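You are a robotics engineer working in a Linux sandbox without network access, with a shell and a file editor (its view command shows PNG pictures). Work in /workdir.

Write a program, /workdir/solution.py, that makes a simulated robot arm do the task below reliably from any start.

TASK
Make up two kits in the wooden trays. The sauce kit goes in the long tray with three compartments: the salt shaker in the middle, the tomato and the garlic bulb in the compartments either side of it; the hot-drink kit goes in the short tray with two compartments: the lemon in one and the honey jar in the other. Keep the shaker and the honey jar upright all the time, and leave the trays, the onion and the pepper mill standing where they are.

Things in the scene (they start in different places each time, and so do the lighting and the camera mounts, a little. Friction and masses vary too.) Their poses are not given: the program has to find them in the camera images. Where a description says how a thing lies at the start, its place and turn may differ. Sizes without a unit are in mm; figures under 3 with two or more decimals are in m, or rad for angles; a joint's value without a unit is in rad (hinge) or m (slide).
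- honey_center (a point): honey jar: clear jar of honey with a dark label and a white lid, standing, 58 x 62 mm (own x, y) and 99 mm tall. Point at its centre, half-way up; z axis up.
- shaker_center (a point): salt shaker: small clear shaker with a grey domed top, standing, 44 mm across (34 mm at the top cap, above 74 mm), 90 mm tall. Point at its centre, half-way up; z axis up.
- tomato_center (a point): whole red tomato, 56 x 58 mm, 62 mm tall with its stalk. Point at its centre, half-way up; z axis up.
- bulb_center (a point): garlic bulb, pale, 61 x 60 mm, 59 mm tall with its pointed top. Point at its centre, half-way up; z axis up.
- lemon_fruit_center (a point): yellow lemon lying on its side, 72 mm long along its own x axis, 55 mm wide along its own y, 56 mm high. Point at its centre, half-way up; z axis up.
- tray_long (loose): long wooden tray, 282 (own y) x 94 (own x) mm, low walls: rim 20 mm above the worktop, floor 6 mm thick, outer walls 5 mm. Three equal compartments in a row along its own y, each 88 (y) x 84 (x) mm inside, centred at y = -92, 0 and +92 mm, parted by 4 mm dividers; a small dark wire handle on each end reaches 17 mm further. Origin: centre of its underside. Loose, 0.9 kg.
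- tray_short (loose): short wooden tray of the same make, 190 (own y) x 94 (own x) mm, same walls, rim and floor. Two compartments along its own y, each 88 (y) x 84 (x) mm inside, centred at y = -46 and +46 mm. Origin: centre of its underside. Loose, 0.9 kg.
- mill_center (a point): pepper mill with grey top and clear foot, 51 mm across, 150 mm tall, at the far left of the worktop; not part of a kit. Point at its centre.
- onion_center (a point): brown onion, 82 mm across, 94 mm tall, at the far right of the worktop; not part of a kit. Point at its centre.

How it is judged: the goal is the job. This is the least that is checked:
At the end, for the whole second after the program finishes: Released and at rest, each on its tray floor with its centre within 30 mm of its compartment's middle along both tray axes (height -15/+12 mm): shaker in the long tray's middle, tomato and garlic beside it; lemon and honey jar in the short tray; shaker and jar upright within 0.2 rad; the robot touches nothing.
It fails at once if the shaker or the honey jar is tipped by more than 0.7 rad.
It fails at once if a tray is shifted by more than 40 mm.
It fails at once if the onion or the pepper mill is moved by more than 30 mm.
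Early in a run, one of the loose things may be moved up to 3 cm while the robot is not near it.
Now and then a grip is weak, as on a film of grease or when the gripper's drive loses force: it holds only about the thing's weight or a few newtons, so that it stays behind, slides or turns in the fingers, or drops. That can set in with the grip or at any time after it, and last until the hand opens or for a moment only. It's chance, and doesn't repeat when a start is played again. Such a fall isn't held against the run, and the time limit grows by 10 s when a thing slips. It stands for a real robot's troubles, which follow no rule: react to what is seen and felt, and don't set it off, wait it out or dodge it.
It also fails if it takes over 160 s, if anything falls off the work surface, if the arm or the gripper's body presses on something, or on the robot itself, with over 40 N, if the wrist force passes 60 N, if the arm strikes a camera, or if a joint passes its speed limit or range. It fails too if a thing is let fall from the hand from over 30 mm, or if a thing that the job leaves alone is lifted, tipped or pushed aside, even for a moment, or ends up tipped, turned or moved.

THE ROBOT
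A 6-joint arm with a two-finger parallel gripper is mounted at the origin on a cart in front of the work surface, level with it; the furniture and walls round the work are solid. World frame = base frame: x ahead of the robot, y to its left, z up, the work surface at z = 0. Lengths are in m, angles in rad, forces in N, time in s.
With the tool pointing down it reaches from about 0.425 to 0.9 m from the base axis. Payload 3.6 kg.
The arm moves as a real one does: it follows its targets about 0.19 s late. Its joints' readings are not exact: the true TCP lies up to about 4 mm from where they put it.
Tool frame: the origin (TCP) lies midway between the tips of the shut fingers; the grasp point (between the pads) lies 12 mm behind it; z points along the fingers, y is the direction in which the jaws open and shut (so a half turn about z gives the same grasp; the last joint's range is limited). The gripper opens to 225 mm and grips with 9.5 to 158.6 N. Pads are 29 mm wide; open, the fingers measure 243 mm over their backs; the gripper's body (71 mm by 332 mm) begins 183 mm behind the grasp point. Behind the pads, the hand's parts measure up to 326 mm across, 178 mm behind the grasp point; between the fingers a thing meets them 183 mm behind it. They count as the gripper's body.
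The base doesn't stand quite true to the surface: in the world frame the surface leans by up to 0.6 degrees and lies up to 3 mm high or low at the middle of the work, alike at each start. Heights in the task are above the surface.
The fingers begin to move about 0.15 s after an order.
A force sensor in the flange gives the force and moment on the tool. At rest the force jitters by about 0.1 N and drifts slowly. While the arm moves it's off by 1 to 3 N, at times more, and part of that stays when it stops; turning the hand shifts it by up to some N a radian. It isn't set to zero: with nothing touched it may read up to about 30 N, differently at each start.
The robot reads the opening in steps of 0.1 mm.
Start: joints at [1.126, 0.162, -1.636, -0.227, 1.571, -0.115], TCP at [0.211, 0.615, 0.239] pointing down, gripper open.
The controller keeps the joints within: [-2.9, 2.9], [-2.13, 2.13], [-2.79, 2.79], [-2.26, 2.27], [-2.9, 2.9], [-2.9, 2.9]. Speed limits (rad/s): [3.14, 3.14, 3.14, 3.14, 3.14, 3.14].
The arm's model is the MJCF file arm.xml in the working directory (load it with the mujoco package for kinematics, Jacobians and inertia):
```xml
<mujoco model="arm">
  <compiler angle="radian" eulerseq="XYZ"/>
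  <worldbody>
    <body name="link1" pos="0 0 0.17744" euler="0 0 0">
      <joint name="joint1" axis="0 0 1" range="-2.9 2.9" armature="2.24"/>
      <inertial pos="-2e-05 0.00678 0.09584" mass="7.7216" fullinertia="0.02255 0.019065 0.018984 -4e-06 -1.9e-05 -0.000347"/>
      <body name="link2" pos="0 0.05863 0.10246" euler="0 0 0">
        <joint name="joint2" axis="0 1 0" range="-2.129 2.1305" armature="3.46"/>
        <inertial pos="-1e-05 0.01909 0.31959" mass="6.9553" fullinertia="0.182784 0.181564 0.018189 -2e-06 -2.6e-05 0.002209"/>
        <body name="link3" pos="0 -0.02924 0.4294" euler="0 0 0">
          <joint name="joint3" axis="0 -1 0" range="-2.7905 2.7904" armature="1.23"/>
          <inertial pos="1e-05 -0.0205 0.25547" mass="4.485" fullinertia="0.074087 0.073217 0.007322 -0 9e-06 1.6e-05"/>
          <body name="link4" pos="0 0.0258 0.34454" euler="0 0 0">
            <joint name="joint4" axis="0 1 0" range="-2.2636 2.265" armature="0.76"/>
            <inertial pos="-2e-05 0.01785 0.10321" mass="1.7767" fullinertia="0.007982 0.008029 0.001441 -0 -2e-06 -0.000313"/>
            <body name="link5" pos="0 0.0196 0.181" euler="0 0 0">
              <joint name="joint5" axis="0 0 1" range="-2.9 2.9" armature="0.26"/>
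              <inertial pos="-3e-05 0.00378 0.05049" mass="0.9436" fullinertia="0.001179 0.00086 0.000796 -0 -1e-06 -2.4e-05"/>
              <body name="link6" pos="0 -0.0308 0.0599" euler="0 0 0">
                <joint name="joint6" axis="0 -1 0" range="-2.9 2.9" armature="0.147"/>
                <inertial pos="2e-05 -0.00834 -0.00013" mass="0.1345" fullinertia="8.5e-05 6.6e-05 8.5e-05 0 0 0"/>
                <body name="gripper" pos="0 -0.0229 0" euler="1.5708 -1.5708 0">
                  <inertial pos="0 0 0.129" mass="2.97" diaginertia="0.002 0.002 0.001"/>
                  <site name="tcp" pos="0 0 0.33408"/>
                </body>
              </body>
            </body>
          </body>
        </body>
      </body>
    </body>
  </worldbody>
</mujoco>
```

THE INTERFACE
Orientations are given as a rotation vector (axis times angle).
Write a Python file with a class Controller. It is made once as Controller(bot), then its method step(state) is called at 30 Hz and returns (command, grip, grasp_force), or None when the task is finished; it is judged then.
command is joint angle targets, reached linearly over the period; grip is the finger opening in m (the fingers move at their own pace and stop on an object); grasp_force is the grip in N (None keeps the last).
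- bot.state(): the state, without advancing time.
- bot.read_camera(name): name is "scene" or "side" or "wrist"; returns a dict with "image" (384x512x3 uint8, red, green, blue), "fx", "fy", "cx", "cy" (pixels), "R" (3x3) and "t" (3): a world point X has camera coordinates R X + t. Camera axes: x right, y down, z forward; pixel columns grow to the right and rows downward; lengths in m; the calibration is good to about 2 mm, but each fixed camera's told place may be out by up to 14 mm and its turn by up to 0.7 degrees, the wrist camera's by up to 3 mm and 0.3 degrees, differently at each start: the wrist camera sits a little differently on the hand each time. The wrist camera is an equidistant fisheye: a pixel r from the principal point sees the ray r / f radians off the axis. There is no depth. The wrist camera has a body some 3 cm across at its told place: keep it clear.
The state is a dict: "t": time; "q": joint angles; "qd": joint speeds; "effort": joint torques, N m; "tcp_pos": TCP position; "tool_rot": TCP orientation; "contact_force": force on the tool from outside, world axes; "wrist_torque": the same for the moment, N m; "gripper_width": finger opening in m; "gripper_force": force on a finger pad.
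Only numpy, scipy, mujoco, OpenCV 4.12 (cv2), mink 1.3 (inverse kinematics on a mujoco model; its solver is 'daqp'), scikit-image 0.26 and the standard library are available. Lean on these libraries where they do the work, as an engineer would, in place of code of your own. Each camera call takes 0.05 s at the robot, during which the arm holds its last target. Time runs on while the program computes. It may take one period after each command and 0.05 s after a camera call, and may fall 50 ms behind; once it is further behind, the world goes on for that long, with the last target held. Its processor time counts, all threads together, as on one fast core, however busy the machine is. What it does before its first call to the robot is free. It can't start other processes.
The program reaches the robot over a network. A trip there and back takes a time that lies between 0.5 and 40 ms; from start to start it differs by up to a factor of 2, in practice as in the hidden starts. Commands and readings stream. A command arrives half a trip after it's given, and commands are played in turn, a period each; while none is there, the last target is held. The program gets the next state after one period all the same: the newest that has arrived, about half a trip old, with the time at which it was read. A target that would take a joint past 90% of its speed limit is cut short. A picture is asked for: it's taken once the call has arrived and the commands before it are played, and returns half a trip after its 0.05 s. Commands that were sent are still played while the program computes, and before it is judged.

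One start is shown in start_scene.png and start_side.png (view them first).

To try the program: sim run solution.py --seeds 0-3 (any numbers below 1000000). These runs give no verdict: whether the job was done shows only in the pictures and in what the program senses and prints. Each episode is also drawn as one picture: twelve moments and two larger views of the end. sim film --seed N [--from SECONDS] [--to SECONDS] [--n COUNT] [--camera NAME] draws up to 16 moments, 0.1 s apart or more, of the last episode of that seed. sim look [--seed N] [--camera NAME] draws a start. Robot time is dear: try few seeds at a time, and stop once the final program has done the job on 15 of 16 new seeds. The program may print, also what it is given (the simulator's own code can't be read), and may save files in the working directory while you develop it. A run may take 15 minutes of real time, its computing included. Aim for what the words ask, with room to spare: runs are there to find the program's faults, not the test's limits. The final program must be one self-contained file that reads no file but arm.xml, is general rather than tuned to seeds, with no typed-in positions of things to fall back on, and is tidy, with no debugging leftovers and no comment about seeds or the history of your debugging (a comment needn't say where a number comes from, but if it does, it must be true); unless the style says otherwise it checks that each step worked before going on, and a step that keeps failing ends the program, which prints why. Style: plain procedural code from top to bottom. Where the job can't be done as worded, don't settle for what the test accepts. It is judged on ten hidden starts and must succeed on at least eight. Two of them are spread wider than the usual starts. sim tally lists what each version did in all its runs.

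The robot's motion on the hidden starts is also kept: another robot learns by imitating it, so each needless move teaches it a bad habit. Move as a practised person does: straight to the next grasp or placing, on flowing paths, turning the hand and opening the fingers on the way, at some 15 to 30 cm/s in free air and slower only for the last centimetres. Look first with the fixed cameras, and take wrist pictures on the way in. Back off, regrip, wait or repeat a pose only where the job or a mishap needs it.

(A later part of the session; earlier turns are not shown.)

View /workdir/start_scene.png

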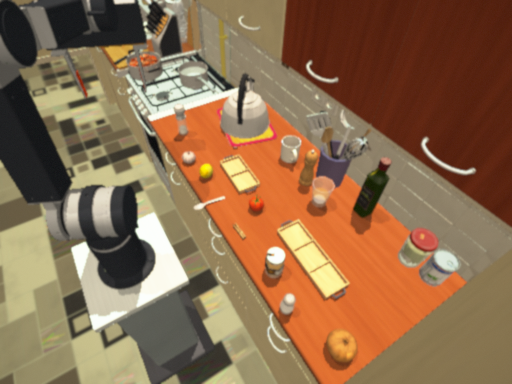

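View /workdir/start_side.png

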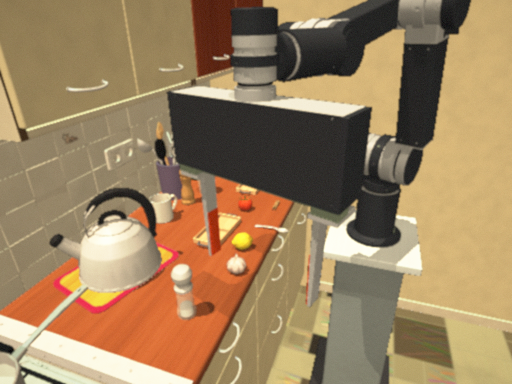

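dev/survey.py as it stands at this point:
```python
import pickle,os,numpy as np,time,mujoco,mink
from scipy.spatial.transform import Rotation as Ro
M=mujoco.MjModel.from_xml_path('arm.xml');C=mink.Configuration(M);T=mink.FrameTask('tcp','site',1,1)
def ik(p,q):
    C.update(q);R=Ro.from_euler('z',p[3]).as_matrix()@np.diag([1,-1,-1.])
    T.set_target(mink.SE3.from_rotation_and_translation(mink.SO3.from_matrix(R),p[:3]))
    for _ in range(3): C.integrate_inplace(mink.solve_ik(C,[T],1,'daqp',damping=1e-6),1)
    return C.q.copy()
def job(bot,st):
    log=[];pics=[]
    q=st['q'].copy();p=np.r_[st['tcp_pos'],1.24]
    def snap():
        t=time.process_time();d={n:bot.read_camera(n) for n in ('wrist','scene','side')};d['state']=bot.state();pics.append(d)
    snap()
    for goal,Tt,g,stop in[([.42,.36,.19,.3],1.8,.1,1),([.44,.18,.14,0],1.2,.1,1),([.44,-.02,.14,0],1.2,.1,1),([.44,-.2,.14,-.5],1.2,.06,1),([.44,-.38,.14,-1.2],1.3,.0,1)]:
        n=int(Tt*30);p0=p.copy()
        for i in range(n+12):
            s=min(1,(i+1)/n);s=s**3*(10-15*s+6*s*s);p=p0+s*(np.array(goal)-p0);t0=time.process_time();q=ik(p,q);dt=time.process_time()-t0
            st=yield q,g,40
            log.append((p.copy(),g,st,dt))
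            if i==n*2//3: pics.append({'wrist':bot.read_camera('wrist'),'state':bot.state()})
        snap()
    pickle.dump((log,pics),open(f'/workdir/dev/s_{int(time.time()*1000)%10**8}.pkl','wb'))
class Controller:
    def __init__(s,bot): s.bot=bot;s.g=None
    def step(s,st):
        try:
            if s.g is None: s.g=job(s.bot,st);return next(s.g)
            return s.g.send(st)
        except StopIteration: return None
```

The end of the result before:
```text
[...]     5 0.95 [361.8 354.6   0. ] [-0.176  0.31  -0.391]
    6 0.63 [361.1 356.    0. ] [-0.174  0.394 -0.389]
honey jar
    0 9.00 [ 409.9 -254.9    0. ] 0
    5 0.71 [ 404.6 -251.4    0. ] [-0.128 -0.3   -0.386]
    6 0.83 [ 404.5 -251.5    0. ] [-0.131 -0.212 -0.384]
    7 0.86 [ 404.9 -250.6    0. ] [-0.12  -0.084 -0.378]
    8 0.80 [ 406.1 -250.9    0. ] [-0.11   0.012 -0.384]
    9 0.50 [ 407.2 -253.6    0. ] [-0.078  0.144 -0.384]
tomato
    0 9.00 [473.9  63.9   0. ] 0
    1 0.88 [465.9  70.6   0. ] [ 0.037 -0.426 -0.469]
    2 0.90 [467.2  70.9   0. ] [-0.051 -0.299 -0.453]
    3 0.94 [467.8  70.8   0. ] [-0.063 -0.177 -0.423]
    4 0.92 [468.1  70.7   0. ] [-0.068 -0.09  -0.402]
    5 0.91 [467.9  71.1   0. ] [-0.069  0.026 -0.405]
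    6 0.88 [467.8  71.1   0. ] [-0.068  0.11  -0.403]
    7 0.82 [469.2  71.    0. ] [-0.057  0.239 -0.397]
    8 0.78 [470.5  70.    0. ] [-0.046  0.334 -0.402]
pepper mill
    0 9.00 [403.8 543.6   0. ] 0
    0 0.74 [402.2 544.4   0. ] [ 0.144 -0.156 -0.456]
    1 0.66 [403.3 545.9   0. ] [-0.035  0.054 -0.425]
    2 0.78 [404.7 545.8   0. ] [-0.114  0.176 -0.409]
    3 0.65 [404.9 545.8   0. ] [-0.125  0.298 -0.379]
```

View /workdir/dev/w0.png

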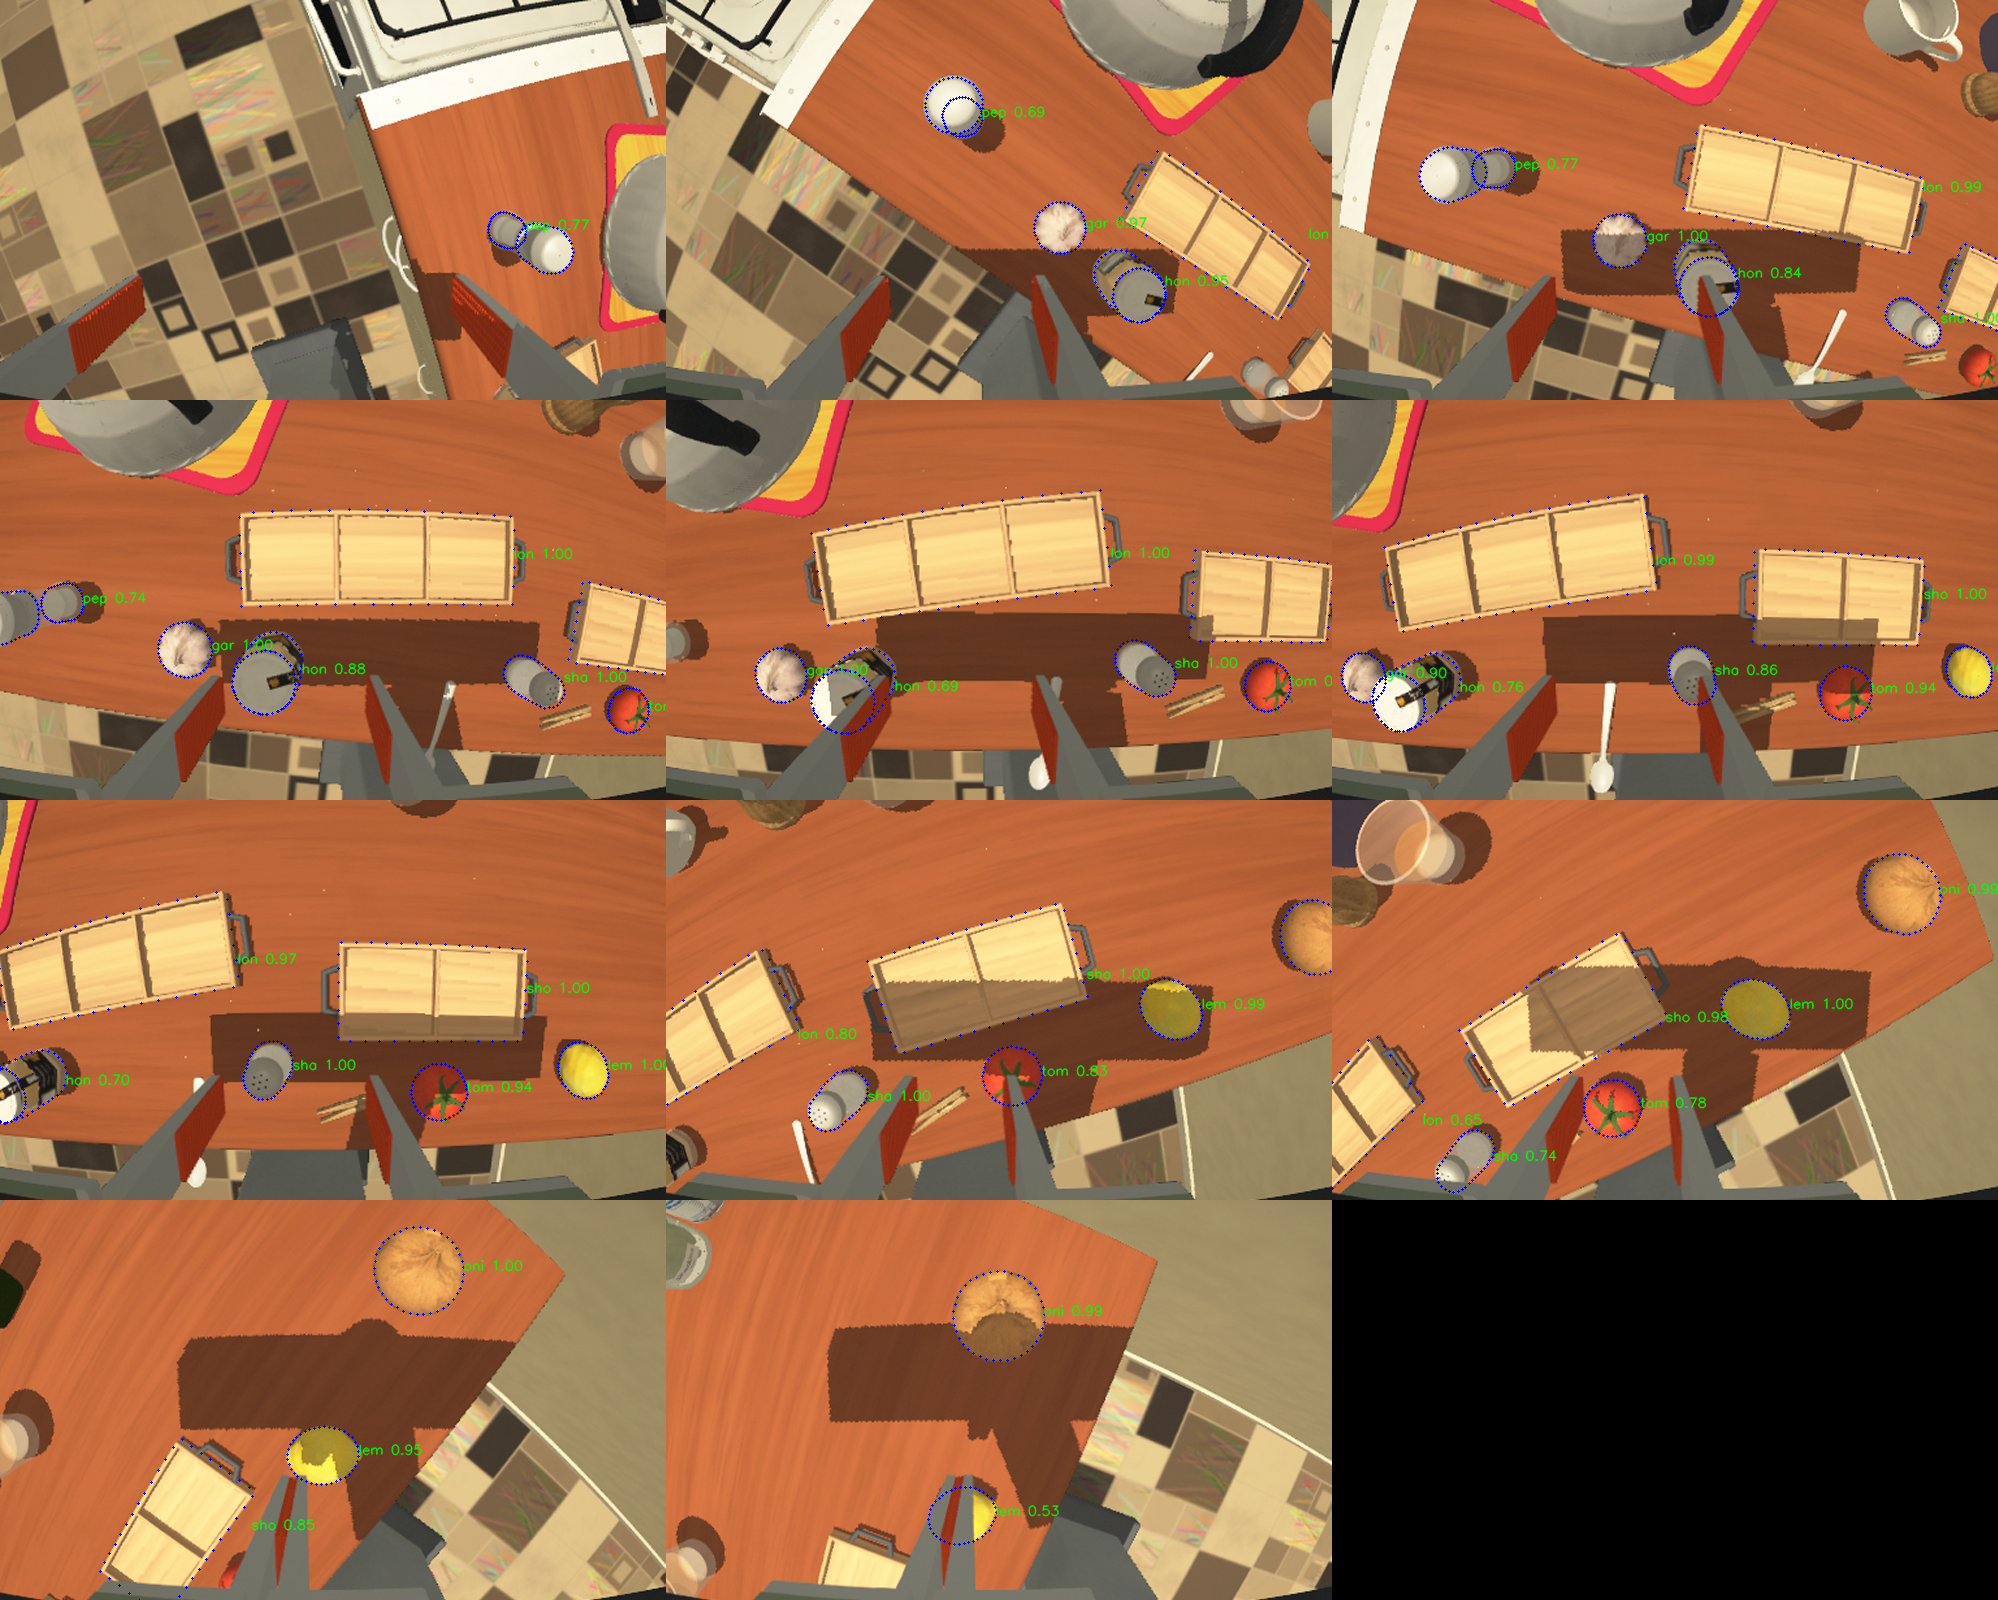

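```bash
cd /workdir; python - <<'E'
s=open('dev/survey.py').read()
a=s.index('def job');b=s.index('class Controller')
s=s[:a]+'''def job(bot,st):
    q=st['q'].copy();p=np.r_[st['tcp_pos'],1.24]
    def go(goal,Tt,w=0):
        nonlocal p,q,st
        n=int(Tt*30);p0=p.copy()
        for i in range(n+w):
            s=min(1,(i+1)/n);s=s**3*(10-15*s+6*s*s);p=p0+s*(np.array(goal)-p0);q=ik(p,q)
            st=yield q,0,20
    yield from go([.42,.43,.19,.3],1.3)
    for x,y in[(.52,.43),(.42,-.06),(.53,-.42),(.36,-.43)]:
        yield from go([x,y,.14,0],1.3)
        yield from go([x,y,.014,0],.8,10)
        f0=st['contact_force'][2];L=[]
        while p[2]>-.015:
            p[2]-=.015/30;q=ik(p,q);st=yield q,0,20
            L.append((round(p[2]*1e3,1),round(st['tcp_pos'][2]*1e3,1),round(st['contact_force'][2]-f0,1)))
            if L[-1][2]>5:break
        print(x,y,[tuple(map(float,l)) for l in L[-6:]])
        yield from go([x,y,.14,0],.7)
'''+s[b:]
open('dev/touch.py','w').write(s)
E
sim run dev/touch.py --seeds 0-1
```

```text
seed 0: stopped at 4.98 s: the force at the wrist passed 60 N (4.98 s)
  peaks (forces smoothed over 0.04 s; joint_speed as a share of its limit): {'wrist_N': 61.78, 'joint_speed': 0.24}
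  printed:
    0.52 0.43 [(-0.5, 2.2, 1.0), (-1.0, 1.7, 0.8), (-1.5, 1.2, 0.5), (-2.0, 0.7, 0.4), (-2.5, 0.2, 0.5), (-3.0, -0.2, 16.5)]
seed 1: stopped at 4.98 s: the force at the wrist passed 60 N (4.98 s)
  peaks (forces smoothed over 0.04 s; joint_speed as a share of its limit): {'wrist_N': 61.78, 'joint_speed': 0.24}
  printed:
    0.52 0.43 [(-0.5, 2.2, 0.5), (-1.0, 1.7, 0.7), (-1.5, 1.2, 0.9), (-2.0, 0.7, 1.0), (-2.5, 0.2, 1.2), (-3.0, -0.2, 16.9)]
seed 0 drawn, picture: /workdir/pics/film_30_0.png
seed 1 drawn, picture: /workdir/pics/film_30_1.png
2 run
```

```bash
cd /workdir; sed -i 's/\[(.52,.43),(.42,-.06),(.53,-.42),(.36,-.43)\]/[(.47,.13),(.53,-.42),(.36,-.43)]/; s/\[x,y,.014,0\],.8,10/[x,y,.008,0],.8,12/; s/p\[2\]-=.015\/30/p[2]-=.004\/30/; s/if L\[-1\]\[2\]>5:break/if L[-1][2]>3:p[2]+=.003;break/; s/(.47,.13)/(.43,.17)/' dev/touch.py; sim run dev/touch.py --seeds 0
```

```text
seed 0: ran (16.93 s)
  peaks (forces smoothed over 0.04 s; joint_speed as a share of its limit): {'wrist_N': 33.15, 'joint_speed': 0.48}
  printed:
    0.43 0.17 [(0.3, 1.0, 0.5), (0.1, 0.9, 0.0), (0.0, 0.7, 0.0), (-0.1, 0.6, -0.1), (-0.3, 0.5, 0.3), (-0.4, 0.4, 13.2)]
    0.53 -0.42 [(3.5, 4.2, 0.4), (3.3, 4.1, 0.2), (3.2, 3.9, 0.6), (3.1, 3.8, 0.4), (2.9, 3.7, 0.9), (2.8, 3.6, 8.7)]
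    0.36 -0.43 [(3.3, 4.1, -0.1), (3.2, 3.9, -0.1), (3.1, 3.8, -0.1), (2.9, 3.7, -0.1), (2.8, 3.5, 0.0), (2.7, 3.4, 4.5)]
seed 0 drawn, picture: /workdir/pics/film_31_0.png
1 run
```

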